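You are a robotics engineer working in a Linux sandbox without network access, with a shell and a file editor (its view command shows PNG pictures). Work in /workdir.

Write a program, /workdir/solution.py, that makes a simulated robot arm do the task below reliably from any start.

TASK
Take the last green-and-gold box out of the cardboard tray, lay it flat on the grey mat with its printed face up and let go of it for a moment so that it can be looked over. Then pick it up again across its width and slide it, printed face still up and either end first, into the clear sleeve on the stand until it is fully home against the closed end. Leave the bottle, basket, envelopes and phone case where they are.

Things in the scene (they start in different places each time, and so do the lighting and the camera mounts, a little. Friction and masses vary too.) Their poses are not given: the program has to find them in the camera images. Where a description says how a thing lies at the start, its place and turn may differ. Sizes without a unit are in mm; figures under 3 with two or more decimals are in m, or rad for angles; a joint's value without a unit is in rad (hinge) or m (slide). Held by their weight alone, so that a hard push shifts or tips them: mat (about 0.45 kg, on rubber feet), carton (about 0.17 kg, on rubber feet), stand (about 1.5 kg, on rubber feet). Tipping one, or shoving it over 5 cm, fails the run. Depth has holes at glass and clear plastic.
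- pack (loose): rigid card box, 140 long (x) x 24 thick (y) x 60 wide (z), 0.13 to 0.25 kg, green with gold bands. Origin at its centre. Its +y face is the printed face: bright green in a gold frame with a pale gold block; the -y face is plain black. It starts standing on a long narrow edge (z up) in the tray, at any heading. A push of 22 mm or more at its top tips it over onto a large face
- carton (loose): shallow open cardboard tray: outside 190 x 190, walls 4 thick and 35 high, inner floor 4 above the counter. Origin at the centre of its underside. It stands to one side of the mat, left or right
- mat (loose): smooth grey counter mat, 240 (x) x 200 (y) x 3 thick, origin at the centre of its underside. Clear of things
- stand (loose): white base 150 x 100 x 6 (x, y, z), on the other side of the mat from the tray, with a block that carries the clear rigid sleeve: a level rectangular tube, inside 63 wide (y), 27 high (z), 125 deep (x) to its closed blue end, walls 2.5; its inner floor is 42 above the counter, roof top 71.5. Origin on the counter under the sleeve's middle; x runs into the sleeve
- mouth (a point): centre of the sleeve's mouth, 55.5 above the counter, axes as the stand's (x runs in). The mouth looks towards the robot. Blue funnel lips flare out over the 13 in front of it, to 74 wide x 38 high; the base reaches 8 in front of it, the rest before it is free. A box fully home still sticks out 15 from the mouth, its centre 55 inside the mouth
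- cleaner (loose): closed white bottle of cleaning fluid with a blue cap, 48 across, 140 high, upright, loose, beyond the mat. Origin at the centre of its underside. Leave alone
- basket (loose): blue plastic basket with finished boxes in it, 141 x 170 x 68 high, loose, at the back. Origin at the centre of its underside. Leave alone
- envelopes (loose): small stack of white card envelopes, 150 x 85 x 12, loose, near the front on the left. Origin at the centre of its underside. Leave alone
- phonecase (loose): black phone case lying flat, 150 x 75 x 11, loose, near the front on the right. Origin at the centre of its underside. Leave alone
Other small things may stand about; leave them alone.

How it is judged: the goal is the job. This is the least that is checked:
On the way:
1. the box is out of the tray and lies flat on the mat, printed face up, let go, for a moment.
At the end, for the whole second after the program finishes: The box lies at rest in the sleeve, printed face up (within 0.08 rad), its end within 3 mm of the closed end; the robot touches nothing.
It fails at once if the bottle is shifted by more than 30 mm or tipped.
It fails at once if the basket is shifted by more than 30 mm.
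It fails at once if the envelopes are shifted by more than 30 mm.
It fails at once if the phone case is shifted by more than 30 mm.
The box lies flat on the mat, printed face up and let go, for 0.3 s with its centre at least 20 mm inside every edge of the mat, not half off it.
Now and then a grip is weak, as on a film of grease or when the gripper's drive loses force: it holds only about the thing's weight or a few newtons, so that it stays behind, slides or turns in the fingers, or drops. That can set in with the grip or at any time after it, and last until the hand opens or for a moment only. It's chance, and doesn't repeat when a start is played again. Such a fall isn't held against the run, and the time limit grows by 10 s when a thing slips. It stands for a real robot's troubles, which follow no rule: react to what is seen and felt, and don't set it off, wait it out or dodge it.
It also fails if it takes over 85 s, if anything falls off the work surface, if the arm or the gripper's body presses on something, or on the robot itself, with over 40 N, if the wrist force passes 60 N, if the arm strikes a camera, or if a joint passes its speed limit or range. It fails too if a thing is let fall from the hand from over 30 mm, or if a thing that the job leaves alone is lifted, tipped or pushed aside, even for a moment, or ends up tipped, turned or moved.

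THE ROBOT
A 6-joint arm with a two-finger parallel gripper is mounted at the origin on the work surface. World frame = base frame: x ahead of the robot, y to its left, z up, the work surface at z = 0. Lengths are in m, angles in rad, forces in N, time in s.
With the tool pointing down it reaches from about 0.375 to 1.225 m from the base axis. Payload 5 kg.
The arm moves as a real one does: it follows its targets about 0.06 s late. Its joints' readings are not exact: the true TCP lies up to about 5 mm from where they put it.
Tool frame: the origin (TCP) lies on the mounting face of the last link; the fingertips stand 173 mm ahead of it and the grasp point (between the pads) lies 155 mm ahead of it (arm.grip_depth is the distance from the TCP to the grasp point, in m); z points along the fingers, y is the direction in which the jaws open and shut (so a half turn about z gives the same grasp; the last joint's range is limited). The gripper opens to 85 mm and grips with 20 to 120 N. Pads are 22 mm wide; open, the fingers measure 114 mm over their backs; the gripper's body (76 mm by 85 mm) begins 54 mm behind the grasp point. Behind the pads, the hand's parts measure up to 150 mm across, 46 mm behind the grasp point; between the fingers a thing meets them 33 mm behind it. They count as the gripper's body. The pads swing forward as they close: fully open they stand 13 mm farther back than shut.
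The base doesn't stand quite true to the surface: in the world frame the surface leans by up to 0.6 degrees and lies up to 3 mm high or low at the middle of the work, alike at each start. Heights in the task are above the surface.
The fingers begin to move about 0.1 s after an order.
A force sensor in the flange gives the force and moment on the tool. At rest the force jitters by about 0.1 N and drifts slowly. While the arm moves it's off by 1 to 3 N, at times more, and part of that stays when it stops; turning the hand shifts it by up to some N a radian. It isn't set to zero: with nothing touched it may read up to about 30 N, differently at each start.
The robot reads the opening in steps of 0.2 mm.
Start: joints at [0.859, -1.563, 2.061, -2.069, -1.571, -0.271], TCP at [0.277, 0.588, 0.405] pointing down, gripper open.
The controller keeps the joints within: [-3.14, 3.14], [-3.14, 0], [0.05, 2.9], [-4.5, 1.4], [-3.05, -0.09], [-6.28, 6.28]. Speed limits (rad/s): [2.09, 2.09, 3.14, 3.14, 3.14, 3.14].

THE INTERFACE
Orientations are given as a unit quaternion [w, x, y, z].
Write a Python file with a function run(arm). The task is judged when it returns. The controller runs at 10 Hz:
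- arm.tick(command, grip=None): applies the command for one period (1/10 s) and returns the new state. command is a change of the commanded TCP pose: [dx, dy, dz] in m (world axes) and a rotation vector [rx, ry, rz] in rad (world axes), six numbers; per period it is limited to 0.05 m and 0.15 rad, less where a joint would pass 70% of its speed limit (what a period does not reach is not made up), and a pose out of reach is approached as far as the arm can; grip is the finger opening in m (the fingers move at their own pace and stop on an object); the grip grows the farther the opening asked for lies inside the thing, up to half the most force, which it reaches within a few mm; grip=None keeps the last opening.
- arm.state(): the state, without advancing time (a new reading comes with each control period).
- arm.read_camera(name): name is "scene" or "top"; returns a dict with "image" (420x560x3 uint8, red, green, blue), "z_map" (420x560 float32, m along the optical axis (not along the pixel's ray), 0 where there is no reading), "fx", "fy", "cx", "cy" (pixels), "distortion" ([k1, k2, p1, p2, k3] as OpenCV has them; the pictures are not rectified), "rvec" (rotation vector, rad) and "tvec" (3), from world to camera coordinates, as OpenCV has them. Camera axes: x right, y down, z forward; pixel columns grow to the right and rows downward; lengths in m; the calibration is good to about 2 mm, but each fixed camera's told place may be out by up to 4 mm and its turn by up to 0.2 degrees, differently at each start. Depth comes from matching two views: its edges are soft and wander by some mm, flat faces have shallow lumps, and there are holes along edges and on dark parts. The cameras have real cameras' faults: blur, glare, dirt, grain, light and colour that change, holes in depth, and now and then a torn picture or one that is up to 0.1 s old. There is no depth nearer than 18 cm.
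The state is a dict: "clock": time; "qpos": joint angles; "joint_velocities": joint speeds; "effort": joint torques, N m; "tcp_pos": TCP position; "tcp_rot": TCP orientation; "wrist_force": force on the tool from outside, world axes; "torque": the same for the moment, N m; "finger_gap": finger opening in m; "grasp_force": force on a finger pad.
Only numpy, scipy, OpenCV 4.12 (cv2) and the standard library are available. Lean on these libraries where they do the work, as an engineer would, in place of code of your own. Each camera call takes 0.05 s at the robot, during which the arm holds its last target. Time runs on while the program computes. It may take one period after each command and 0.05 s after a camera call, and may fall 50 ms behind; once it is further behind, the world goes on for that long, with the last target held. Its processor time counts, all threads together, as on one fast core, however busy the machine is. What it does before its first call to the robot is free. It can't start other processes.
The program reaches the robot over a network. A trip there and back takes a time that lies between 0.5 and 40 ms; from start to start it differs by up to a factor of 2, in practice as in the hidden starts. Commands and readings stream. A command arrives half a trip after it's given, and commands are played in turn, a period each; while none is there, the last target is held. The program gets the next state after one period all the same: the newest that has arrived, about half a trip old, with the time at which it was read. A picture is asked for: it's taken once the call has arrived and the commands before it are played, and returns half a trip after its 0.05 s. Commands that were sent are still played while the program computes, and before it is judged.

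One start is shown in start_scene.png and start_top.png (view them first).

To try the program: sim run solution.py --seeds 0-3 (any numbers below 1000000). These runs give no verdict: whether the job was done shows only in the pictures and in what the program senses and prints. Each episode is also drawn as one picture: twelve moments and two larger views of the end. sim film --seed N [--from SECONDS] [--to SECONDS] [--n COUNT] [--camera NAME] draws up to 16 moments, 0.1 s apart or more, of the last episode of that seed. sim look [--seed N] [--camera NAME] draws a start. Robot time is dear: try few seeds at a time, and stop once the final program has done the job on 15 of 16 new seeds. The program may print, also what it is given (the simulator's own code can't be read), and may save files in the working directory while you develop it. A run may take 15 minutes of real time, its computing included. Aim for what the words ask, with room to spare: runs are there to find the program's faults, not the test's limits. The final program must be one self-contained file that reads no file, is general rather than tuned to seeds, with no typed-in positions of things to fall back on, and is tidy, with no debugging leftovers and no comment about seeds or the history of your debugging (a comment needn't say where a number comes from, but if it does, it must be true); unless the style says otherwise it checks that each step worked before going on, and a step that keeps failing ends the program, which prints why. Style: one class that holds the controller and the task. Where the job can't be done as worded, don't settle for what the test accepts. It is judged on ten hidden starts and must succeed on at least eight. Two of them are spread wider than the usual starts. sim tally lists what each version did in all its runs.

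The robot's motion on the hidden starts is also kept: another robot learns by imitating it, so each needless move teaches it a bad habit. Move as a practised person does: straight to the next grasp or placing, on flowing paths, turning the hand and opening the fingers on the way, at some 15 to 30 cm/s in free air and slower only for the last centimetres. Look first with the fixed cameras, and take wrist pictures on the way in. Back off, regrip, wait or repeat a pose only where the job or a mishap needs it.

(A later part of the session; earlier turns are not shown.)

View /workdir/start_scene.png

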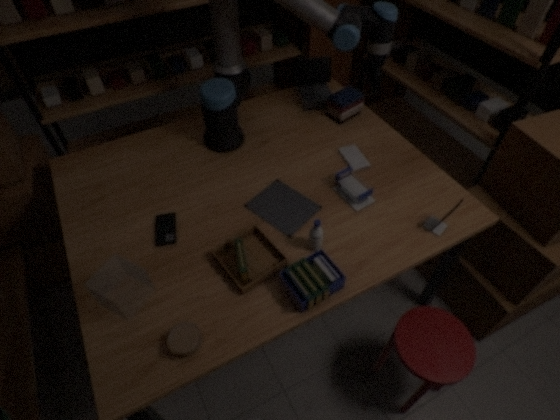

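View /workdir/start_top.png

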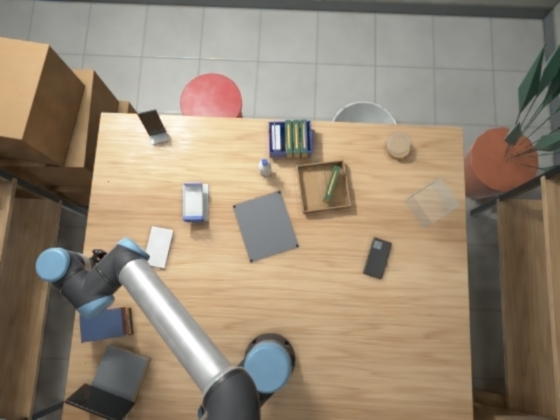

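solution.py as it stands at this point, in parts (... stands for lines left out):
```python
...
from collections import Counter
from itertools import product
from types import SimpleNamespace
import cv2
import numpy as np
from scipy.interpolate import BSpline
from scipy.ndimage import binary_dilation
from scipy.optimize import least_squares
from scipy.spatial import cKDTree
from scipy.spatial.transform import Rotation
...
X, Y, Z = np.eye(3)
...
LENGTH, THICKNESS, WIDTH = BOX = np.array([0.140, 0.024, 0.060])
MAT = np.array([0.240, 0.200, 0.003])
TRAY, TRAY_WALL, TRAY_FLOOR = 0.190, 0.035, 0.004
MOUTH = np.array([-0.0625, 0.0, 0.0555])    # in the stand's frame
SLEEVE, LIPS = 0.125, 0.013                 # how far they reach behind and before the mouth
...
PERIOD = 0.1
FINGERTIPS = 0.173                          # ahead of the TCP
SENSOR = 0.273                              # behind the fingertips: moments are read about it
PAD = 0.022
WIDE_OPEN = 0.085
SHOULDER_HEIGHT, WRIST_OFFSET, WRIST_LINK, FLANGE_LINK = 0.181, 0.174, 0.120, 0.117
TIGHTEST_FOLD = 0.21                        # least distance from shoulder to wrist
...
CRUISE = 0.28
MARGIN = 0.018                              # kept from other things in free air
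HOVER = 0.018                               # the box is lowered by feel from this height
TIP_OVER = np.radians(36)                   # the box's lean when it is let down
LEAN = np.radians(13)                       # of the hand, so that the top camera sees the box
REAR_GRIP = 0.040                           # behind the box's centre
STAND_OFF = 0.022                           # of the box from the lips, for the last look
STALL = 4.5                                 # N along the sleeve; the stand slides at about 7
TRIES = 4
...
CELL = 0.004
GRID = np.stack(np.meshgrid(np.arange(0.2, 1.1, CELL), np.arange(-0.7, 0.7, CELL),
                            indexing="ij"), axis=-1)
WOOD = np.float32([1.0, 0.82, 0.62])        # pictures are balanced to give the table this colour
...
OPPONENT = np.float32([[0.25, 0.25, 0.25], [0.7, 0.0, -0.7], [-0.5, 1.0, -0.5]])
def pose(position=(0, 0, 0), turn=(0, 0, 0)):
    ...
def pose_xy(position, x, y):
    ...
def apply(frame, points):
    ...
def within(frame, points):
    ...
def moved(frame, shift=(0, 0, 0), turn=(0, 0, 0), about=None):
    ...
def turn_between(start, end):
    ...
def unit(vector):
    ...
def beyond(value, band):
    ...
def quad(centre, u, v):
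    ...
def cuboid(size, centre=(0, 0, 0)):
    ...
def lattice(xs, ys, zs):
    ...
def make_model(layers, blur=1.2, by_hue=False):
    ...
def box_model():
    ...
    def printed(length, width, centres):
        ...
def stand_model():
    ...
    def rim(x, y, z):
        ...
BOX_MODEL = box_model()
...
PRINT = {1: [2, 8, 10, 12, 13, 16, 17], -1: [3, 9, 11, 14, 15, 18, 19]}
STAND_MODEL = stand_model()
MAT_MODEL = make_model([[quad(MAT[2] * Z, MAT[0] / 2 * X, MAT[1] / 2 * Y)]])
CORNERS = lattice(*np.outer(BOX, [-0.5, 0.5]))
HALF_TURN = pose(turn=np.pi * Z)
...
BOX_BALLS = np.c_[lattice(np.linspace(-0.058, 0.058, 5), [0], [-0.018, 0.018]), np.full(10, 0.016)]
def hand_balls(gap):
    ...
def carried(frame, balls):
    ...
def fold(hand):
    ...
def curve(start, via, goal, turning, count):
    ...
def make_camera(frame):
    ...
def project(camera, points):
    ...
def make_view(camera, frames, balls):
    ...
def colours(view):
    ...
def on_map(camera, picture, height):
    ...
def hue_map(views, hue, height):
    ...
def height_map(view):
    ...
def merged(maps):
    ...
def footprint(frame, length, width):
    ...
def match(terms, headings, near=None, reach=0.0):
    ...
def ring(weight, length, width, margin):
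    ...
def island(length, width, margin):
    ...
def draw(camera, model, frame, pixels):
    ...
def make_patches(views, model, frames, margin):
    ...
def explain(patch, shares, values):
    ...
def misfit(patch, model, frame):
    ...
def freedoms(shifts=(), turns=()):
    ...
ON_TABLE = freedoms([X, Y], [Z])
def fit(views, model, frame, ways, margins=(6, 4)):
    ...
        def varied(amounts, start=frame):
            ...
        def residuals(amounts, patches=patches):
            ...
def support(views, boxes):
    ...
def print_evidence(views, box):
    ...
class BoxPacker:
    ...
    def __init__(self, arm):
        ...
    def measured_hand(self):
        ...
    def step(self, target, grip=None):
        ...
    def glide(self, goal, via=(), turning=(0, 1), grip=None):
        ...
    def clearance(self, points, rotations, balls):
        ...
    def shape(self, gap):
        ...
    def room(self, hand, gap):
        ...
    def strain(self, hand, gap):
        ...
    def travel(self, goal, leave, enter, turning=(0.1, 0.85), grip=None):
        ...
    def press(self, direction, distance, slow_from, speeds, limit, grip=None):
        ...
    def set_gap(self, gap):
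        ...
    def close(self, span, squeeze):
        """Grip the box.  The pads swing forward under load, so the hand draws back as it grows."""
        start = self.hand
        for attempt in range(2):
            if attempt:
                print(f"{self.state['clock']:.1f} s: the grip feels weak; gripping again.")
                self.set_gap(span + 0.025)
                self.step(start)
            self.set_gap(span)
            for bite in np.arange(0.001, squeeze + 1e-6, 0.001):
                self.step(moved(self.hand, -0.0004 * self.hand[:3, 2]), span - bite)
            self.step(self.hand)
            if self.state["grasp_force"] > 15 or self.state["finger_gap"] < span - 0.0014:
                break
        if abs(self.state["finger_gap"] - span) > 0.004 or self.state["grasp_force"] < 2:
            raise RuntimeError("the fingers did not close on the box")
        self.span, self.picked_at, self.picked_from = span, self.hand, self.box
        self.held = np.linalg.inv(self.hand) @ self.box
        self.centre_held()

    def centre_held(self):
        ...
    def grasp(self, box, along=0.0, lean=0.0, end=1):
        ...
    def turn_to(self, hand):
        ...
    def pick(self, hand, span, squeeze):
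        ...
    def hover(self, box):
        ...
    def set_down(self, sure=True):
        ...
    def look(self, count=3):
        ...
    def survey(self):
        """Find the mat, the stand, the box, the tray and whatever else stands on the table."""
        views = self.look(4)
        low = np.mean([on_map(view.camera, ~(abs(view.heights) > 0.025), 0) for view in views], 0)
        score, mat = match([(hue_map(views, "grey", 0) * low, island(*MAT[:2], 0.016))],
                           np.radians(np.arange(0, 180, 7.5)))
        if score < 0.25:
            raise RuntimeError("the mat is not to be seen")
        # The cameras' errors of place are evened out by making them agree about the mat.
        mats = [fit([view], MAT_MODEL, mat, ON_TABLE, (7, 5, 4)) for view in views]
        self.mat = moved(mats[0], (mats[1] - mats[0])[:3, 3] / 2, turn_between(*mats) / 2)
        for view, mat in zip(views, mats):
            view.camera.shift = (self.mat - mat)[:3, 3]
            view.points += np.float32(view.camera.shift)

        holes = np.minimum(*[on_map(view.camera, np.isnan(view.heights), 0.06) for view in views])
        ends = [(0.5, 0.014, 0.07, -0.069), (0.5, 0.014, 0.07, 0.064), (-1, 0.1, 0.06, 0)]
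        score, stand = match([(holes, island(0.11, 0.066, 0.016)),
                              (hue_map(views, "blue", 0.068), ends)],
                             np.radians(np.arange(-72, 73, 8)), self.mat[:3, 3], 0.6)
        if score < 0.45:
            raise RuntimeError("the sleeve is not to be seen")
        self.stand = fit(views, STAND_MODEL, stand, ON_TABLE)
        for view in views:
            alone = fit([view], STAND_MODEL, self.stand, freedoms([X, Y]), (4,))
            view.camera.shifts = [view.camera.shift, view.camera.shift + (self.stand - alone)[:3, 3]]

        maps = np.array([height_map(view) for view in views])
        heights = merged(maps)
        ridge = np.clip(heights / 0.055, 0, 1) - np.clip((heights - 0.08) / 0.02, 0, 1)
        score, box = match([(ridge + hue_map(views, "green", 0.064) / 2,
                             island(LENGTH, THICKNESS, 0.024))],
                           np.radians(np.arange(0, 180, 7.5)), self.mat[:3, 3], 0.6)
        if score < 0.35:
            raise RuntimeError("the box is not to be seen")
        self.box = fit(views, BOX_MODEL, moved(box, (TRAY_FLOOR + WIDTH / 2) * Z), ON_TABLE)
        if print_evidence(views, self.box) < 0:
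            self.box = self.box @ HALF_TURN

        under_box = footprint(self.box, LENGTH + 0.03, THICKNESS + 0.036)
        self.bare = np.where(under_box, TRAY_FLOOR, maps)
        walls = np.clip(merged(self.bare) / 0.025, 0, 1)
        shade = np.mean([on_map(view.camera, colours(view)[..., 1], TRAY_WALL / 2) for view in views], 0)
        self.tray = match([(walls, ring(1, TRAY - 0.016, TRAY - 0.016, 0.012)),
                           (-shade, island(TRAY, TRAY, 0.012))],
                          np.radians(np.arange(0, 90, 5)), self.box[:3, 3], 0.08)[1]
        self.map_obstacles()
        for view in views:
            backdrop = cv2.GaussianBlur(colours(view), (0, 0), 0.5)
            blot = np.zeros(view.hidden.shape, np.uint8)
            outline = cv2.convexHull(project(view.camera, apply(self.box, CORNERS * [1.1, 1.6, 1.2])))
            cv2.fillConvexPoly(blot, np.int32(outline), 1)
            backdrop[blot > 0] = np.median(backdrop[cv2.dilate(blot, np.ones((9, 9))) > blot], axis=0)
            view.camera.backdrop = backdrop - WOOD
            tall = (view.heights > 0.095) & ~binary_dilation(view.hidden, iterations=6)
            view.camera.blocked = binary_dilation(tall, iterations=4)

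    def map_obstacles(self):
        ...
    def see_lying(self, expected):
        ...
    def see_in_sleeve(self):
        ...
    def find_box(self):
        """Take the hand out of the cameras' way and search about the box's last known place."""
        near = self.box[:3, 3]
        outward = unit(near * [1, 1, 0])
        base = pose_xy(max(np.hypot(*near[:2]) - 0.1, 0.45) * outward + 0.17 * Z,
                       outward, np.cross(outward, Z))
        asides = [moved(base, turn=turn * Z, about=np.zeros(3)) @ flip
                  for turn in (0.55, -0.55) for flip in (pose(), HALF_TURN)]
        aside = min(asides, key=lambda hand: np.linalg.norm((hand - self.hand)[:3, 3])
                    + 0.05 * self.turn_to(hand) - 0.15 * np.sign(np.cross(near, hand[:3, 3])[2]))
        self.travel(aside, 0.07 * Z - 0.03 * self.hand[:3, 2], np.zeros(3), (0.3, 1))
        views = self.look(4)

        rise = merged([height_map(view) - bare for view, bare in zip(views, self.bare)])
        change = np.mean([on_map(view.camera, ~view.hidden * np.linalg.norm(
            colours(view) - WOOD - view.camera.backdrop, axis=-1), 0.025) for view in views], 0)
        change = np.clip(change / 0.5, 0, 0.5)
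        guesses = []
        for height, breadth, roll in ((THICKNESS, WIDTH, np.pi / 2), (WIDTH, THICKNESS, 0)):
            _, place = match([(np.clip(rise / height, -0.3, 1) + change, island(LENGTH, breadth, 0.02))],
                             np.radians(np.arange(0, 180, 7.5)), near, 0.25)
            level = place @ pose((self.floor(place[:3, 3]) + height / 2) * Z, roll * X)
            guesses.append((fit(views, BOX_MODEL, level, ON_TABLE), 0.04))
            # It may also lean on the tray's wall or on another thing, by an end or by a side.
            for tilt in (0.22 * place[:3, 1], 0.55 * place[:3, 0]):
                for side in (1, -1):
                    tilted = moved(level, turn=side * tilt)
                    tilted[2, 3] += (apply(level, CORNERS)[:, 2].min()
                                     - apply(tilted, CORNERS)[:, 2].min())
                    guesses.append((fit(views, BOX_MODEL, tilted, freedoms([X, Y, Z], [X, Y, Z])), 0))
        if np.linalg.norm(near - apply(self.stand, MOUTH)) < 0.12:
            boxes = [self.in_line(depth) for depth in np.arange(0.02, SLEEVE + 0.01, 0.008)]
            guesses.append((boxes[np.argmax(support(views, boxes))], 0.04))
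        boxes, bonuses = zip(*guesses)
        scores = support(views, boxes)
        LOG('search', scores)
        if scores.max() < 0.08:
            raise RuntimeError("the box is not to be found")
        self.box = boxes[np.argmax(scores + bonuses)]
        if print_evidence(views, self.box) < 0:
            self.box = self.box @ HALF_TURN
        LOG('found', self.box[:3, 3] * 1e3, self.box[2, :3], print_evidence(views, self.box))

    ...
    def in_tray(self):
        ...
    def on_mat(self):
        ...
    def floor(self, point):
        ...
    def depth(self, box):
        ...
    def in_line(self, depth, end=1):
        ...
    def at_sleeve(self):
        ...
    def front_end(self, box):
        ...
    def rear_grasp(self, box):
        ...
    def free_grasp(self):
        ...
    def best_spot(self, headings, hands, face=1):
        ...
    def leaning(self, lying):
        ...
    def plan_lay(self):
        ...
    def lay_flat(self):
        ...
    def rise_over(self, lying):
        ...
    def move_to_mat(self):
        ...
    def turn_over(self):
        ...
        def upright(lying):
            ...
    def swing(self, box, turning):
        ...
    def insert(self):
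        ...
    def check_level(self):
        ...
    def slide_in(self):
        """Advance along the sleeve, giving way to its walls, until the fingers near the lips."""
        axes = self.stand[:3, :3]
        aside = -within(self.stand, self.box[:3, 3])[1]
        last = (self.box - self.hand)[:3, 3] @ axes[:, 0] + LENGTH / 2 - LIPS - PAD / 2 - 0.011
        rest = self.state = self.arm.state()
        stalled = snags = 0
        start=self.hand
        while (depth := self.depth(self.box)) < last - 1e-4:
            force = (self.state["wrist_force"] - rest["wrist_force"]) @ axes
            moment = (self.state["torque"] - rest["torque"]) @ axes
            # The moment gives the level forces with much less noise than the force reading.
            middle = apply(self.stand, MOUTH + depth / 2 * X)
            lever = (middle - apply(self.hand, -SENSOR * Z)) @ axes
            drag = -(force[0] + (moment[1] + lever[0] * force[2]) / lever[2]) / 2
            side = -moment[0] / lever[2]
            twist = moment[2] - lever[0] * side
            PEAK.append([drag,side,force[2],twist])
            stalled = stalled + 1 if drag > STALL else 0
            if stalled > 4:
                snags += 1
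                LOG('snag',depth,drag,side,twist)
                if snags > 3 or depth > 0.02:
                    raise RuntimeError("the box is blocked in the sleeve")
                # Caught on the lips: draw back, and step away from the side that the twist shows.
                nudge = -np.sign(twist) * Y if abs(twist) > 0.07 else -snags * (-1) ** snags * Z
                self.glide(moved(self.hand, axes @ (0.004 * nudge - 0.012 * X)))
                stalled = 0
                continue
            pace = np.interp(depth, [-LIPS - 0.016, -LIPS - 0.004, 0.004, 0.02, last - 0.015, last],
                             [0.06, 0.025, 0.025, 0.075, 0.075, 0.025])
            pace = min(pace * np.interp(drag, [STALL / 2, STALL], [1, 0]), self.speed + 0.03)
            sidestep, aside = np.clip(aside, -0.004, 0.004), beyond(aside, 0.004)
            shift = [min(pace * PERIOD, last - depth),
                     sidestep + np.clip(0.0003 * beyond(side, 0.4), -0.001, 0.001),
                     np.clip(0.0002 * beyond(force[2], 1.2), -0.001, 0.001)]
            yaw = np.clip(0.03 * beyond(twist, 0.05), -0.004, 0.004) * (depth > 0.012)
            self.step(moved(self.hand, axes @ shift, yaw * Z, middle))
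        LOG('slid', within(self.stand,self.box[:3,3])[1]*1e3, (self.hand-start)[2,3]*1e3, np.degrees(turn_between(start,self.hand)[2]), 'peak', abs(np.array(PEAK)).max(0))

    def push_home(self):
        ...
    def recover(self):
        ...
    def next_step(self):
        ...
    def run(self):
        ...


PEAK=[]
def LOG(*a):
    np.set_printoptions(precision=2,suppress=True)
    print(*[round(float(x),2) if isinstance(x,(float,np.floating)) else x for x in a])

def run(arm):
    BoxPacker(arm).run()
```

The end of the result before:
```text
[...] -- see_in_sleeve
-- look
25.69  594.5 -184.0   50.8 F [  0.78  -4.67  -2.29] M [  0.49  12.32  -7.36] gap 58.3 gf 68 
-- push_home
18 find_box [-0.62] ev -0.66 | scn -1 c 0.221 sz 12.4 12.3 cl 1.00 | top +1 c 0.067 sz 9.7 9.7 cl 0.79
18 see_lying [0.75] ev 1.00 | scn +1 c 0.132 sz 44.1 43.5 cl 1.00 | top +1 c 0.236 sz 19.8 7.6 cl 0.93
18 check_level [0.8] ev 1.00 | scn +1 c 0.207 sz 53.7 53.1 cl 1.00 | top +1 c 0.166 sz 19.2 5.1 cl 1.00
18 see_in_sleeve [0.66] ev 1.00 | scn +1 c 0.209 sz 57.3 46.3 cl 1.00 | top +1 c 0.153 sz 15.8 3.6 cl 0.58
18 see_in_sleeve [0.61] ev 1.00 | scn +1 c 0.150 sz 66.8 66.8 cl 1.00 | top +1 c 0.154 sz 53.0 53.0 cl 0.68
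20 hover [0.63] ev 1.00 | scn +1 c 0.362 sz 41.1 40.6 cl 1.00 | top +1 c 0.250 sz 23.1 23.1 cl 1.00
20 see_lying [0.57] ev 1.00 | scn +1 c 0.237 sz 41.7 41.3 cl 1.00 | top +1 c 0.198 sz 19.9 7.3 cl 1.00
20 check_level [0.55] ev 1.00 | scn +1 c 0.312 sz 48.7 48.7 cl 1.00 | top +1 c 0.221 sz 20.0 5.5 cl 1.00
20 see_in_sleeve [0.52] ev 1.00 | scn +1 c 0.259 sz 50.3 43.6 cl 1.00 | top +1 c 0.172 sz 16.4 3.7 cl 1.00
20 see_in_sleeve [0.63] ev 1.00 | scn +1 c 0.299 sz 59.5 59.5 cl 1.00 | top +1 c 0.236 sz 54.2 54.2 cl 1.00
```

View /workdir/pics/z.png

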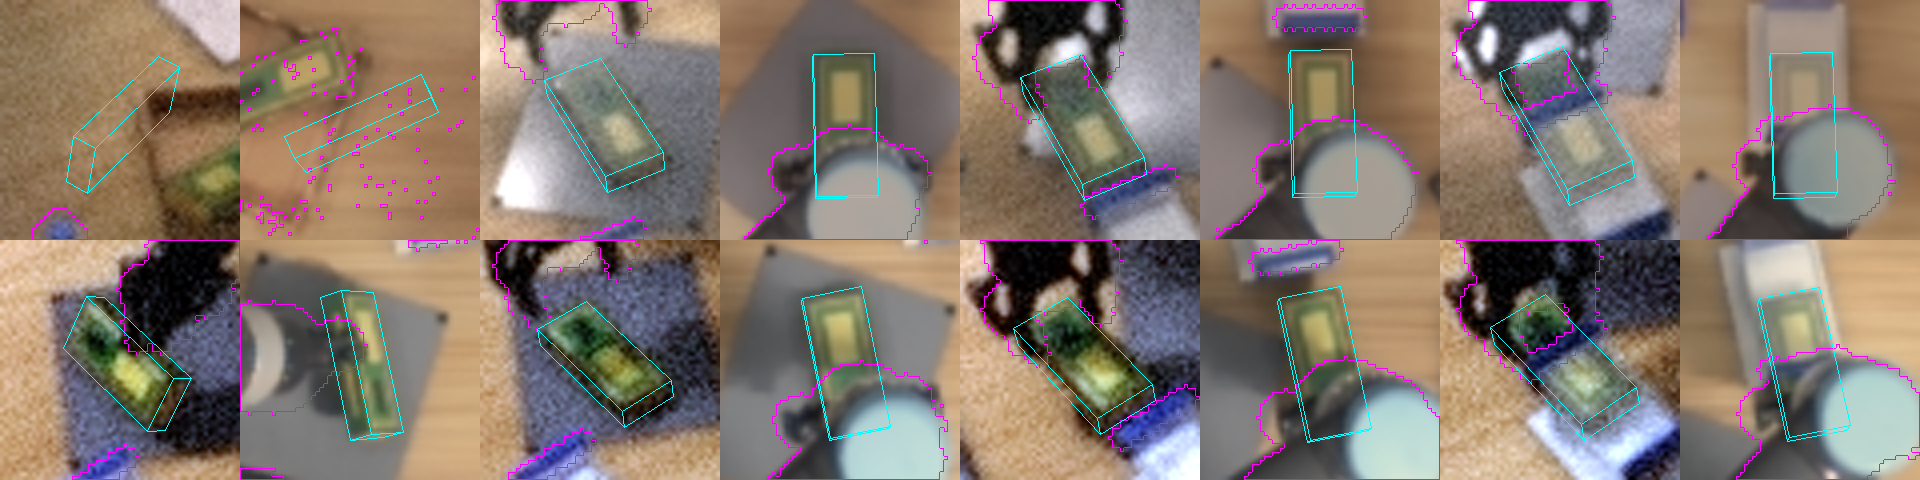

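```bash
cd /workdir; cp solution.py work_with_logs.py; python3 - <<'E'
exec(open('ed.py').read())
import re
rep('''            if self.state["grasp_force"] > 15 or self.state["finger_gap"] < span - 0.0014:
''','''            firm = self.state["grasp_force"] > min(13e3 * squeeze, 40)
            if firm or self.state["finger_gap"] < span - 0.0018:
''')
rep('''            stalled = stalled + 1 if drag > STALL else 0
            if stalled > 4:
''','''            stalled = stalled + 1 if drag > 0.85 * STALL else max(stalled - 1, 0)
            if stalled > 5:
                if depth > 0.045:       # deep enough to be let go, which frees it
                    return
''')
rep('''        views = self.look(4)
        low =''','''        self.cameras, self.stand = {}, None
        views = self.look(4)
        low =''')
rep("        start=self.hand\n","")
rep("\nDBG=[]\n\n","\n\n")
between("PEAK=[]","def run(arm)","")
s=re.sub(r"^ *(LOG\(|DBG\.|PEAK\.).*\n","",s,flags=re.M)
save()
E
awk 'length>100{print FILENAME": "NR": "length}' solution.py; sed -n '465,$p' solution.py
```

```text
solution.py: 134: 101
solution.py: 135: 103
solution.py: 239: 101
solution.py: 717: 101
solution.py: 734: 105
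solution.py: 742: 102
solution.py: 744: 102
solution.py: 763: 106
solution.py: 809: 105
solution.py: 819: 102
solution.py: 858: 101
solution.py: 956: 106
solution.py: 962: 101
solution.py: 1002: 103
solution.py: 1056: 102
# -------------------------------------------------------------------------------- the robot

class BoxPacker:
    """The controller and the task.  A step that goes wrong raises RuntimeError."""

    def __init__(self, arm):
        self.arm = arm
        self.state = arm.state()
        self.hand = self.measured_hand()    # as commanded
        self.speed = 0.0
        self.cameras = {}
        self.mat = self.tray = self.stand = None
        self.obstacles = None               # points on the things to keep clear of
        self.bare = None                    # each camera's height map without the box
        self.box = None                     # where it was last seen; +y is taken to be printed
        self.held = None                    # its pose in the hand
        self.span = 0.0                     # its size between the jaws
        self.picked_at = None               # the hand's pose when it took the box
        self.picked_from = None             # and the box's
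        self.shown = False                  # it has lain on the mat, printed face up
        self.home = False

    # ---------------------------------------------------------------- moving

    def measured_hand(self):
        turn = Rotation.from_quat(self.state["tcp_rot"], scalar_first=True).as_matrix()
        return pose(self.state["tcp_pos"], turn) @ pose(FINGERTIPS * Z)

    def step(self, target, grip=None):
        """Command a pose for one period, and see that a held box is still there."""
        shift = apply(target, -FINGERTIPS * Z) - apply(self.hand, -FINGERTIPS * Z)
        self.state = self.arm.tick(np.r_[shift, turn_between(self.hand, target)], grip)
        self.speed = np.linalg.norm(target[:3, 3] - self.hand[:3, 3]) / PERIOD
        self.hand = target
        if self.held is not None:
            self.box = self.hand @ self.held
            if self.state["finger_gap"] < self.span - 0.0014 and self.state["grasp_force"] < 2:
                self.held = None
                raise RuntimeError("the box slipped out of the fingers")

    def glide(self, goal, via=(), turning=(0, 1), grip=None):
        """Follow a spline, speeding up and slowing down smoothly; stop at a knock."""
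        path = curve(self.hand, via, goal, turning, 120)
        gone, left = path.distance, path.distance[-1] - path.distance
        twist = np.linalg.norm(np.gradient(path.turns, gone, axis=0), axis=1)
        speed = np.minimum.reduce([np.full(len(gone), CRUISE), 1.1 / (twist + 1e-6),
                                   np.sqrt(self.speed ** 2 + 2 * 0.7 * gone),
                                   np.sqrt(2 * 0.35 * left)])
        clock = np.r_[0, np.cumsum(2 * np.diff(gone) / (speed[1:] + speed[:-1]))]
        start, force = self.hand, self.state["wrist_force"]
        for moment in np.linspace(0, clock[-1], int(np.ceil(clock[-1] / PERIOD)) + 1)[1:]:
            point, turn = np.split(np.array([np.interp(moment, clock, column)
                                             for column in np.c_[path.points, path.turns].T]), 2)
            before = self.hand
            self.step(moved(start, point - start[:3, 3], turn), grip)
            load = self.state["wrist_force"] - force
            if np.linalg.norm(load) > 15 and load @ (self.hand[:3, 3] - before[:3, 3]) < 0:
                self.step(moved(self.measured_hand(), 0.003 * unit(load)))
                raise RuntimeError("the hand knocked against something")
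            force = force + 0.3 * load

    def clearance(self, points, rotations, balls):
        """The least distance of the balls from the obstacles, for each pose of the hand."""
        centres = points[:, None] + np.einsum("nij,kj->nki", rotations, balls[:, :3])
        distance = self.obstacles.query(centres, distance_upper_bound=0.09)[0]
        return np.minimum(distance - balls[:, 3], 2 * MARGIN).min(1)

    def shape(self, gap):
        balls = hand_balls(gap)
        return balls if self.held is None else np.vstack([balls, carried(self.held, BOX_BALLS)])

    def room(self, hand, gap):
        return self.clearance(hand[None, :3, 3], hand[None, :3, :3], hand_balls(gap))[0]

    def strain(self, hand, gap):
        """A cost, in m, for a pose that is close to an obstacle or folds the arm too tightly."""
        return 20 * (max(MARGIN - self.room(hand, gap), 0)
                     + max(TIGHTEST_FOLD + 0.005 - fold(hand), 0))

    def travel(self, goal, leave, enter, turning=(0.1, 0.85), grip=None):
        """Go by the shortest curve that keeps clear.  Its ends point along 'leave' and 'enter'."""
        first, last = self.hand[:3, 3] + leave, goal[:3, 3] + enter
        aside = unit(np.cross(Z, last - first) + 1e-6 * X)
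        balls = self.shape(max(grip or 0, self.state["finger_gap"]))
        best = (np.inf, None)
        for rise, side in product((0, 0.04, 0.09, 0.16), (0, 0.05, -0.05, 0.11, -0.11)):
            detour = rise * Z + side * aside
            via = [first + rise / 2 * Z, (2 * first + last) / 3 + detour,
                   (first + 2 * last) / 3 + detour, last + rise / 2 * Z * (enter[2] > 0)]
            path = curve(self.hand, via, goal, turning, 36)
            if path.distance[-1] >= best[0]:
                continue
            rotations = Rotation.from_rotvec(path.turns).as_matrix() @ self.hand[:3, :3]
            room = self.clearance(path.points, rotations, balls)
            wanted = np.minimum.reduce([np.full(len(room), MARGIN), room[0] + 0.1 * path.distance,
                                        room[-1] + 0.1 * (path.distance[-1] - path.distance)])
            tightest = min(map(fold, map(pose, path.points[::4], rotations[::4])))
            cost = (path.distance[-1] + 30 * max((wanted - room).max(), 0)
                    + 30 * max(min(TIGHTEST_FOLD, fold(self.hand), fold(goal)) - tightest, 0))
            if cost < best[0]:
                best = (cost, via)
        self.glide(goal, best[1], turning, grip)

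    def press(self, direction, distance, slow_from, speeds, limit, grip=None):
        """Move straight, slower towards the end, and stop if the resistance passes the limit.

        Returns the distance at which that happened, or None.
        """
        start, rest = self.hand, self.arm.state()["wrist_force"]
        gone = 0.0
        while gone < distance:
            pace = np.clip(5 * (slow_from - gone), speeds[1], speeds[0])
            gone += PERIOD * min(pace, self.speed + 0.04)
            self.step(moved(start, gone * direction), grip)
            if (rest - self.state["wrist_force"]) @ direction > limit:
                gone = (self.measured_hand()[:3, 3] - start[:3, 3]) @ direction
                self.step(moved(start, (gone - 0.0006) * direction))
                return gone
        return None

    # ---------------------------------------------------------------- gripping

    def set_gap(self, gap):
        """Let go of what is held; returns when the fingers are one period short of the gap."""
        self.held = None
        for _ in range(10):
            self.step(self.hand, gap)
            if abs(self.state["finger_gap"] - gap) < 0.016:
                return
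        raise RuntimeError("the fingers are blocked")

    def close(self, span, squeeze):
        """Grip the box.  The pads swing forward under load, so the hand draws back as it grows."""
        start = self.hand
        for attempt in range(2):
            if attempt:
                print(f"{self.state['clock']:.1f} s: the grip feels weak; gripping again.")
                self.set_gap(span + 0.025)
                self.step(start)
            self.set_gap(span)
            for bite in np.arange(0.001, squeeze + 1e-6, 0.001):
                self.step(moved(self.hand, -0.0004 * self.hand[:3, 2]), span - bite)
            self.step(self.hand)
            firm = self.state["grasp_force"] > min(13e3 * squeeze, 40)
            if firm or self.state["finger_gap"] < span - 0.0018:
                break
        if abs(self.state["finger_gap"] - span) > 0.004 or self.state["grasp_force"] < 2:
            raise RuntimeError("the fingers did not close on the box")
        self.span, self.picked_at, self.picked_from = span, self.hand, self.box
        self.held = np.linalg.inv(self.hand) @ self.box
        self.centre_held()

    def centre_held(self):
        """Take the box to be where the jaws force it: square to them and midway between them."""
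        across = self.held[:3, 1 if self.span == THICKNESS else 2]
        self.held = moved(self.held, -self.held[1, 3] * Y, np.cross(across, Y) * np.sign(across[1]))

    def grasp(self, box, along=0.0, lean=0.0, end=1):
        """The hand's pose to grip the box from above, shifted and leaning away from one end."""
        flat = abs(box[2, 1]) > abs(box[2, 2])
        up = box[:3, 1 if flat else 2]
        up, forward = up * np.sign(up[2]), box[:3, 0] * end
        # Around a lying box the pads end 5 mm above its underside and 5 mm short of their reach.
        tips = 0.005 - THICKNESS / 2 + PAD / 2 * abs(np.sin(lean)) if flat else WIDTH / 2 - 0.018
        hand = pose_xy(box[:3, 3] - along * forward + tips * up, forward, np.cross(forward, up))
        hand = moved(hand, turn=lean * hand[:3, 1]) @ pose(0.005 * flat * Z)
        return min(hand, hand @ HALF_TURN, key=self.turn_to)

    def turn_to(self, hand):
        return np.linalg.norm(turn_between(self.hand, hand))

    def pick(self, hand, span, squeeze):
        """Go to a grasp, opening the fingers on the way, and grip the box."""
        gap = min(span + 0.036, WIDE_OPEN)
        tight = self.room(hand, gap) < 0.004
        if tight:
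            gap = span + 0.016
        goal = hand @ pose(-0.036 * tight * Z)
        distance = np.linalg.norm(goal[:3, 3] - self.hand[:3, 3])
        enter = -min(0.1, 0.6 * distance) * hand[:3, 2]
        if distance < 0.08 and self.turn_to(hand) < 0.3:
            self.glide(goal, [goal[:3, 3] + enter], (0, 0.6), gap)
        else:
            self.travel(goal, 0.03 * Z * (self.hand[2, 3] < 0.1), enter, (0, 0.75), gap)
        if tight and (self.press(hand[:3, 2], 0.036, 0, (0.007, 0.007), 4) or 1) < 0.026:
            raise RuntimeError("the fingers do not get down beside the box")
        self.close(span, squeeze)

    def hover(self, box):
        """Carry the held box to just above a pose."""
        goal = moved(box @ np.linalg.inv(self.held), HOVER * Z)
        rise = 0.075 if self.in_tray() else 0.03
        self.travel(goal, rise * Z, 0.03 * Z, (0.2, 0.95))

    def set_down(self, sure=True):
        """Lower the hovering box to the mat and let go; slowly if its height is not sure.

        The arm is stiff, so the grip is eased: the pads give way before the force grows large.
        """
        eased = self.span - 0.0003
        if sure:
            self.press(-Z, HOVER + 0.001, HOVER - 0.002, (0.03, 0.01), 3, eased)
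        else:
            self.press(-Z, HOVER + 0.01, 0, (0.01, 0.01), 3, eased)
        self.set_gap(WIDE_OPEN)

    # ---------------------------------------------------------------- looking

    def look(self, count=3):
        self.step(self.hand)
        hides = carried(self.hand, hand_balls(self.state["finger_gap"]))
        if self.stand is not None:
            lip = lattice([-0.006], np.linspace(-0.034, 0.034, 8), [0.017]) + MOUTH
            hides = np.vstack([hides, carried(self.stand, np.c_[lip, np.full(8, 0.011)])])
        frames = {name: [self.arm.read_camera(name) for _ in range(count)]
                  for name in ("scene", "top")}
        self.cameras = self.cameras or {name: make_camera(frames[name][0]) for name in frames}
        if self.box is not None:
            # The cameras agree at the mat and at the mouth; the box's place sets the blend.
            ends = apply(self.box, [0.05 * X, -0.05 * X])
            to_mat, to_mouth = (np.linalg.norm(ends - point, axis=1).min() + 0.001
                                for point in (self.mat[:3, 3], apply(self.stand, MOUTH)))
            for camera in self.cameras.values():
                camera.shift = np.average(camera.shifts, 0, [to_mouth ** 4, to_mat ** 4])
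        return [make_view(self.cameras[name], frames[name], hides) for name in frames]

    def survey(self):
        """Find the mat, the stand, the box, the tray and whatever else stands on the table."""
        self.cameras, self.stand = {}, None
        views = self.look(4)
        low = np.mean([on_map(view.camera, ~(abs(view.heights) > 0.025), 0) for view in views], 0)
        score, mat = match([(hue_map(views, "grey", 0) * low, island(*MAT[:2], 0.016))],
                           np.radians(np.arange(0, 180, 7.5)))
        if score < 0.25:
            raise RuntimeError("the mat is not to be seen")
        # The cameras' errors of place are evened out by making them agree about the mat.
        mats = [fit([view], MAT_MODEL, mat, ON_TABLE, (7, 5, 4)) for view in views]
        self.mat = moved(mats[0], (mats[1] - mats[0])[:3, 3] / 2, turn_between(*mats) / 2)
        for view, mat in zip(views, mats):
            view.camera.shift = (self.mat - mat)[:3, 3]
            view.points += np.float32(view.camera.shift)

        holes = np.minimum(*[on_map(view.camera, np.isnan(view.heights), 0.06) for view in views])
        ends = [(0.5, 0.014, 0.07, -0.069), (0.5, 0.014, 0.07, 0.064), (-1, 0.1, 0.06, 0)]
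        score, stand = match([(holes, island(0.11, 0.066, 0.016)),
                              (hue_map(views, "blue", 0.068), ends)],
                             np.radians(np.arange(-72, 73, 8)), self.mat[:3, 3], 0.6)
        if score < 0.45:
            raise RuntimeError("the sleeve is not to be seen")
        self.stand = fit(views, STAND_MODEL, stand, ON_TABLE)
        for view in views:
            alone = fit([view], STAND_MODEL, self.stand, freedoms([X, Y]), (4,))
            view.camera.shifts = [view.camera.shift, view.camera.shift + (self.stand - alone)[:3, 3]]

        maps = np.array([height_map(view) for view in views])
        heights = merged(maps)
        ridge = np.clip(heights / 0.055, 0, 1) - np.clip((heights - 0.08) / 0.02, 0, 1)
        score, box = match([(ridge + hue_map(views, "green", 0.064) / 2,
                             island(LENGTH, THICKNESS, 0.024))],
                           np.radians(np.arange(0, 180, 7.5)), self.mat[:3, 3], 0.6)
        if score < 0.35:
            raise RuntimeError("the box is not to be seen")
        self.box = fit(views, BOX_MODEL, moved(box, (TRAY_FLOOR + WIDTH / 2) * Z), ON_TABLE)
        if print_evidence(views, self.box) < 0:
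            self.box = self.box @ HALF_TURN

        under_box = footprint(self.box, LENGTH + 0.03, THICKNESS + 0.036)
< truncated lines 283-389 >
...> 0.997
                and (abs(within(self.mat, self.box[:3, 3])[:2]) < MAT[:2] / 2 - 0.035).all())

    def floor(self, point):
        """The height of the level surface under a point."""
        if abs(within(self.tray, point)[:2]).max() < TRAY / 2:
            return TRAY_FLOOR
        return MAT[2] * (abs(within(self.mat, point)[:2]) < MAT[:2] / 2).all()

    def depth(self, box):
        """How far the box's front is inside the mouth."""
        return within(self.stand, box[:3, 3])[0] - MOUTH[0] + LENGTH / 2

    def in_line(self, depth, end=1):
        """The box's pose on the sleeve's axis with its front this far inside the mouth."""
        return self.stand @ pose_xy(MOUTH + (depth - LENGTH / 2) * X, end * X, Z)

    def at_sleeve(self):
        """It is on the sleeve's axis, and past the edge of the lips."""
        offset = within(self.stand, self.box[:3, 3]) - MOUTH
        return abs(offset[1:]).max() < 0.016 and -LIPS - 0.005 < self.depth(self.box) < SLEEVE + 0.02

    def front_end(self, box):
        return 1 if box[:3, 0] @ self.stand[:3, 0] > 0 else -1

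    # ---------------------------------------------------------------- planning

    def rear_grasp(self, box):
        """The grasp for the sleeve, leaning as far as the arm's reach allows there and here."""
        options = []
        for end in (1, -1):
            ready = self.in_line(-LIPS - STAND_OFF, end)
            for lean in LEAN * np.linspace(1, -0.5, 7):
                hand = self.grasp(box, REAR_GRIP, lean, end)
                if min(fold(hand), fold(self.grasp(ready, REAR_GRIP, lean, end))) > TIGHTEST_FOLD:
                    break
            options.append((0.1 * np.linalg.norm(turn_between(box, ready))
                            + self.strain(hand, WIDE_OPEN) / 10, hand))
        return min(options, key=lambda option: option[0])[1]

    def free_grasp(self):
        """A grasp from above, as near the box's middle as things around it allow."""
        return self.grasp(self.box, min((0, 0.015, -0.015, 0.035, -0.035), key=lambda along: (
            3 * abs(along) + self.strain(self.grasp(self.box, along), 0.07))))

    def best_spot(self, headings, hands, face=1):
        """Where on the mat to lay the box: near its middle, with room for the poses hands(box)."""
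        options = []
        for heading, offset in product(headings, lattice(np.linspace(-0.06, 0.06, 9),
                                                         np.linspace(-0.045, 0.045, 7), [0])):
            box = pose_xy(apply(self.mat, offset + (MAT[2] + THICKNESS / 2) * Z), heading, face * Z)
            overhang = (abs(within(self.mat, apply(box, CORNERS))[:, :2]) - MAT[:2] / 2).max()
            if overhang < -0.005:
                options.append((np.linalg.norm(offset) + 3 * max(overhang + 0.02, 0), box))
        best = (np.inf, None)
        for cost, box in sorted(options, key=lambda option: option[0]):
            if cost < best[0]:
                poses = hands(box)
                cost += (0.1 * self.turn_to(poses[0]) + self.strain(poses[0], WIDE_OPEN)
                         + sum(self.strain(hand, WIDE_OPEN) for hand in poses[1:]) / 3)
                best = min(best, (cost, box), key=lambda option: option[0])
        return best[1]

    def leaning(self, lying):
        """The pose from which the box, held by its top edge, falls to lie like this."""
        fall = lying[:3, 2] * np.sign(-self.held[2, 2])
        pivot = lying[:3, 3] - WIDTH / 2 * fall - THICKNESS / 2 * Z
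        return moved(lying, turn=(np.pi / 2 - TIP_OVER) * np.cross(fall, Z), about=pivot)

    def plan_lay(self):
        """Where the held box shall lie: in line with the sleeve, ready to be taken again."""
        return self.best_spot([self.stand[:3, 0], -self.stand[:3, 0]], lambda box: [
            self.leaning(box) @ np.linalg.inv(self.held),
            self.grasp(box, REAR_GRIP, LEAN, self.front_end(box))])

    # ---------------------------------------------------------------- the task

    def lay_flat(self):
        """Take the box standing on its edge to the mat and let it down printed face up."""
        self.pick(self.free_grasp(), THICKNESS, 0.002)
        lying = self.plan_lay()
        self.hover(self.leaning(lying))
        views = self.look()
        seen = fit(views, BOX_MODEL, self.box, freedoms([X, Y]), (7, 4))
        slid = fit(views, BOX_MODEL, seen, freedoms([X, Y, Z], [self.hand[:3, 1]]), (5,))
        sag = apply(seen, CORNERS)[:, 2].min() - apply(slid, CORNERS)[:, 2].min()
        if print_evidence(views, seen) < -0.2:
            self.held = self.held @ HALF_TURN
            lying = self.plan_lay()
            goal = moved(self.leaning(lying) @ np.linalg.inv(self.held), HOVER * Z)
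            self.travel(goal, 0.01 * Z, 0.01 * Z, (0, 1))
        self.set_down(sure=sag < 0.005)
        self.rise_over(lying)

    def rise_over(self, lying):
        """Draw back from the box just laid down to above its next grasp, and look it over."""
        above = self.rear_grasp(lying) @ pose(-0.055 * Z)
        self.travel(above, -0.03 * self.hand[:3, 2], 0.005 * Z, (0.1, 1))
        self.see_lying(lying)

    def move_to_mat(self):
        """Bring a box that fell on a large face to the mat, the same face up."""
        self.pick(self.free_grasp(), WIDTH, 0.003)
        face = np.sign(self.box[2, 1])
        heading = self.stand[:3, 0] if face > 0 else self.mat[:3, 1]
        lying = self.best_spot([heading, -heading], lambda box: [
            box @ np.linalg.inv(self.held),
            self.grasp(box, REAR_GRIP, LEAN, self.front_end(box))], face)
        self.hover(lying)
        self.set_down(sure=False)
        if face > 0:
            self.rise_over(lying)
        else:
            self.box = lying

    def turn_over(self):
        """Turn the box end over end: stand it up, change to its other face and lay it down."""
        lean, along = np.pi / 4, LENGTH / 2 - 0.026
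        end = min((1, -1), key=lambda end: self.strain(self.grasp(self.box, along, lean, end), WIDE_OPEN))
        self.pick(self.grasp(self.box, along, lean, end), WIDTH, 0.003)
        first = self.held
        second = HALF_TURN @ np.linalg.inv(pose(turn=np.pi * X) @ np.linalg.inv(first))

        def upright(lying):
            return pose_xy(lying[:3, 3] + (LENGTH - THICKNESS) / 2 * Z, -end * Z, end * lying[:3, 0])

        headings = [side * self.mat[:3, axis] for side in (1, -1) for axis in (0, 1)]
        lying = self.best_spot(headings, lambda box: [upright(box) @ np.linalg.inv(first),
                                                      upright(box) @ np.linalg.inv(second)]
                               + [box @ np.linalg.inv(second)] * 3)
        self.swing(upright(lying), (0.15, 1))
        self.set_down(sure=False)
        self.box = self.hand @ first
        self.glide(self.box @ np.linalg.inv(second), [self.hand[:3, 3] + 0.005 * Z])
        self.close(WIDTH, 0.003)
        self.swing(lying, (0.05, 0.75))
        self.set_down(sure=False)
        self.rise_over(lying)

    def swing(self, box, turning):
        """Lift the held box by its end and turn it, well off the mat, to hover over a pose."""
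        goal = moved(box @ np.linalg.inv(self.held), HOVER * Z)
        self.travel(goal, (LENGTH - self.hand[2, 3]) * Z, (LENGTH + 0.01 - goal[2, 3]) * Z, turning)

    def insert(self):
        """Take the lying box by its rear and slide it into the sleeve as far as the fingers go."""
        self.pick(self.rear_grasp(self.box), WIDTH, 0.004)
        end = np.sign((self.box - self.hand)[:3, 3] @ self.box[:3, 0])
        ready = self.in_line(-LIPS - STAND_OFF, end)
        self.travel(ready @ np.linalg.inv(self.held), (0.075 if self.in_tray() else 0.04) * Z,
                    -0.025 * self.stand[:3, 0], (0.1, 0.8))
        self.check_level()
        self.slide_in()
        if not self.see_in_sleeve():
            raise RuntimeError("the box is not in the sleeve")
        self.held = np.linalg.inv(self.hand) @ self.box
        if self.depth(self.box) < 0.035:
            raise RuntimeError("the box slid back in the fingers")

    def check_level(self):
        """Before the mouth, see how the box sits in the hand."""
        views = self.look()
        across, pads = self.stand[:3, 1], apply(self.hand, -0.012 * Z)
        level = fit(views, BOX_MODEL, self.box, freedoms([X, Y]), (7, 4))
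        guesses = [moved(level, turn=droop * across, about=pads) for droop in np.arange(0, 0.65, 0.08)]
        free = fit(views, BOX_MODEL, guesses[np.argmax(support(views, guesses))],
                   freedoms([X, Y, Z], [across]), (6,))
        front = LENGTH / 2 * self.front_end(level) * X
        sag = (apply(level, front) - apply(free, front))[2]
        scores = support(views, [level, free])
        turned = abs(sag) > 0.007 and scores[1] > scores[0] + 0.05
        self.box = free if turned else level
        self.held = np.linalg.inv(self.hand) @ self.box
        if turned or print_evidence(views, level) < 0:
            raise RuntimeError("the box has turned in the fingers")

    def slide_in(self):
        """Advance along the sleeve, giving way to its walls, until the fingers near the lips."""
        axes = self.stand[:3, :3]
        aside = -within(self.stand, self.box[:3, 3])[1]
        last = (self.box - self.hand)[:3, 3] @ axes[:, 0] + LENGTH / 2 - LIPS - PAD / 2 - 0.011
        rest = self.state = self.arm.state()
        stalled = snags = 0
        while (depth := self.depth(self.box)) < last - 1e-4:
            force = (self.state["wrist_force"] - rest["wrist_force"]) @ axes
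            moment = (self.state["torque"] - rest["torque"]) @ axes
            # The moment gives the level forces with much less noise than the force reading.
            middle = apply(self.stand, MOUTH + depth / 2 * X)
            lever = (middle - apply(self.hand, -SENSOR * Z)) @ axes
            drag = -(force[0] + (moment[1] + lever[0] * force[2]) / lever[2]) / 2
            side = -moment[0] / lever[2]
            twist = moment[2] - lever[0] * side
            stalled = stalled + 1 if drag > 0.85 * STALL else max(stalled - 1, 0)
            if stalled > 5:
                if depth > 0.045:       # deep enough to be let go, which frees it
                    return
                snags += 1
                if snags > 3 or depth > 0.02:
                    raise RuntimeError("the box is blocked in the sleeve")
                # Caught on the lips: draw back, and step away from the side that the twist shows.
                nudge = -np.sign(twist) * Y if abs(twist) > 0.07 else -snags * (-1) ** snags * Z
                self.glide(moved(self.hand, axes @ (0.004 * nudge - 0.012 * X)))
                stalled = 0
                continue
            pace = np.interp(depth, [-LIPS - 0.016, -LIPS - 0.004, 0.004, 0.02, last - 0.015, last],
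                             [0.06, 0.025, 0.025, 0.075, 0.075, 0.025])
            pace = min(pace * np.interp(drag, [STALL / 2, STALL], [1, 0]), self.speed + 0.03)
            sidestep, aside = np.clip(aside, -0.004, 0.004), beyond(aside, 0.004)
            shift = [min(pace * PERIOD, last - depth),
                     sidestep + np.clip(0.0003 * beyond(side, 0.4), -0.001, 0.001),
                     np.clip(0.0002 * beyond(force[2], 1.2), -0.001, 0.001)]
            yaw = np.clip(0.03 * beyond(twist, 0.05), -0.004, 0.004) * (depth > 0.012)
            self.step(moved(self.hand, axes @ shift, yaw * Z, middle))

    def push_home(self):
        """Let go, bring the fingertips behind the box and push until it meets the closed end."""
        axis, depth, run_up = self.stand[:3, 0], self.depth(self.box), 0.012
        behind = self.grasp(self.in_line(0), 0, LEAN)
        behind[:3, 3] = apply(self.stand, MOUTH + (depth - LENGTH - PAD / 2 - run_up) * X - 0.006 * Z)
        if self.held is not None:
            behind[:3, 3] += within(self.stand, self.hand[:3, 3])[1] * self.stand[:3, 1]
            self.set_gap(WIDTH + 0.018)
            self.glide(behind)
            self.set_gap(0.036)
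        else:
            self.travel(behind, 0.01 * Z, 0.04 * Z - 0.04 * axis, grip=0.036)
        left = SLEEVE - depth + run_up
        gone = self.press(axis, left + 0.02, left - 0.003, (0.07, 0.018), STALL + 0.5)
        self.glide(moved(self.hand, 0.03 * Z - 0.04 * axis), [self.hand[:3, 3] - 0.025 * axis])
        self.box = self.in_line(SLEEVE)
        if not self.see_in_sleeve():
            raise RuntimeError("the box is not in the sleeve")
        self.home = self.depth(self.box) > SLEEVE - 0.001 and (gone is None or gone > left - 0.012)

    def recover(self):
        """After a mishap, put back a box that is still held, and find it again."""
        if self.held is not None:
            if self.at_sleeve():
                way = self.depth(self.box) + LIPS + STAND_OFF
                self.glide(moved(self.hand, -way * self.stand[:3, 0]))
            sag = (apply(self.picked_from, CORNERS)[:, 2].min()
                   - apply(self.picked_at @ self.held, CORNERS)[:, 2].min())
            lift = HOVER + max(sag, 0)
            self.travel(moved(self.picked_at, lift * Z), 0.02 * Z, 0.02 * Z)
            # In a light grip the box swivels flat as it meets the surface.
            self.press(-Z, lift, lift, (0.025, 0.01), 8, self.span - 0.0002)
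        self.set_gap(WIDE_OPEN)
        lay, self.picked_from = self.picked_from, None
        if lay is not None and lay[2, 1] > 0.999 and np.linalg.norm((lay - self.box)[:3, 3]) < 0.06:
            self.rise_over(lay)
        else:
            self.find_box()

    def next_step(self):
        """What the box's last known pose calls for."""
        if self.box is None or self.obstacles is None:
            return self.survey
        face_up = self.box[2, 1] > 0
        self.shown = self.shown or (face_up and self.on_mat())
        if self.shown and self.at_sleeve():
            return self.push_home
        if abs(self.box[2, 2]) > abs(self.box[2, 1]):
            return self.lay_flat
        if self.shown and self.box[2, 1] > 0.999 and not self.in_tray():
            return self.insert
        return self.turn_over if self.on_mat() and not face_up else self.move_to_mat

    def run(self):
        tries = Counter()
        step, trouble = self.survey, "it did not have the result it should"
        while not self.home:
            tries[step] += 1
            if tries[step] > (2 * TRIES if step == self.recover else TRIES):
                print(f"Giving up: {step.__name__} keeps failing; last, {trouble}.")
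                return
            try:
                step()
                step = self.next_step()
            except RuntimeError as error:
                trouble = error
                print(f"{self.state['clock']:.1f} s, {step.__name__}: {trouble}.")
                step = self.survey if self.obstacles is None else self.recover
        print("The box is home in the sleeve.")


def run(arm):
    BoxPacker(arm).run()
```

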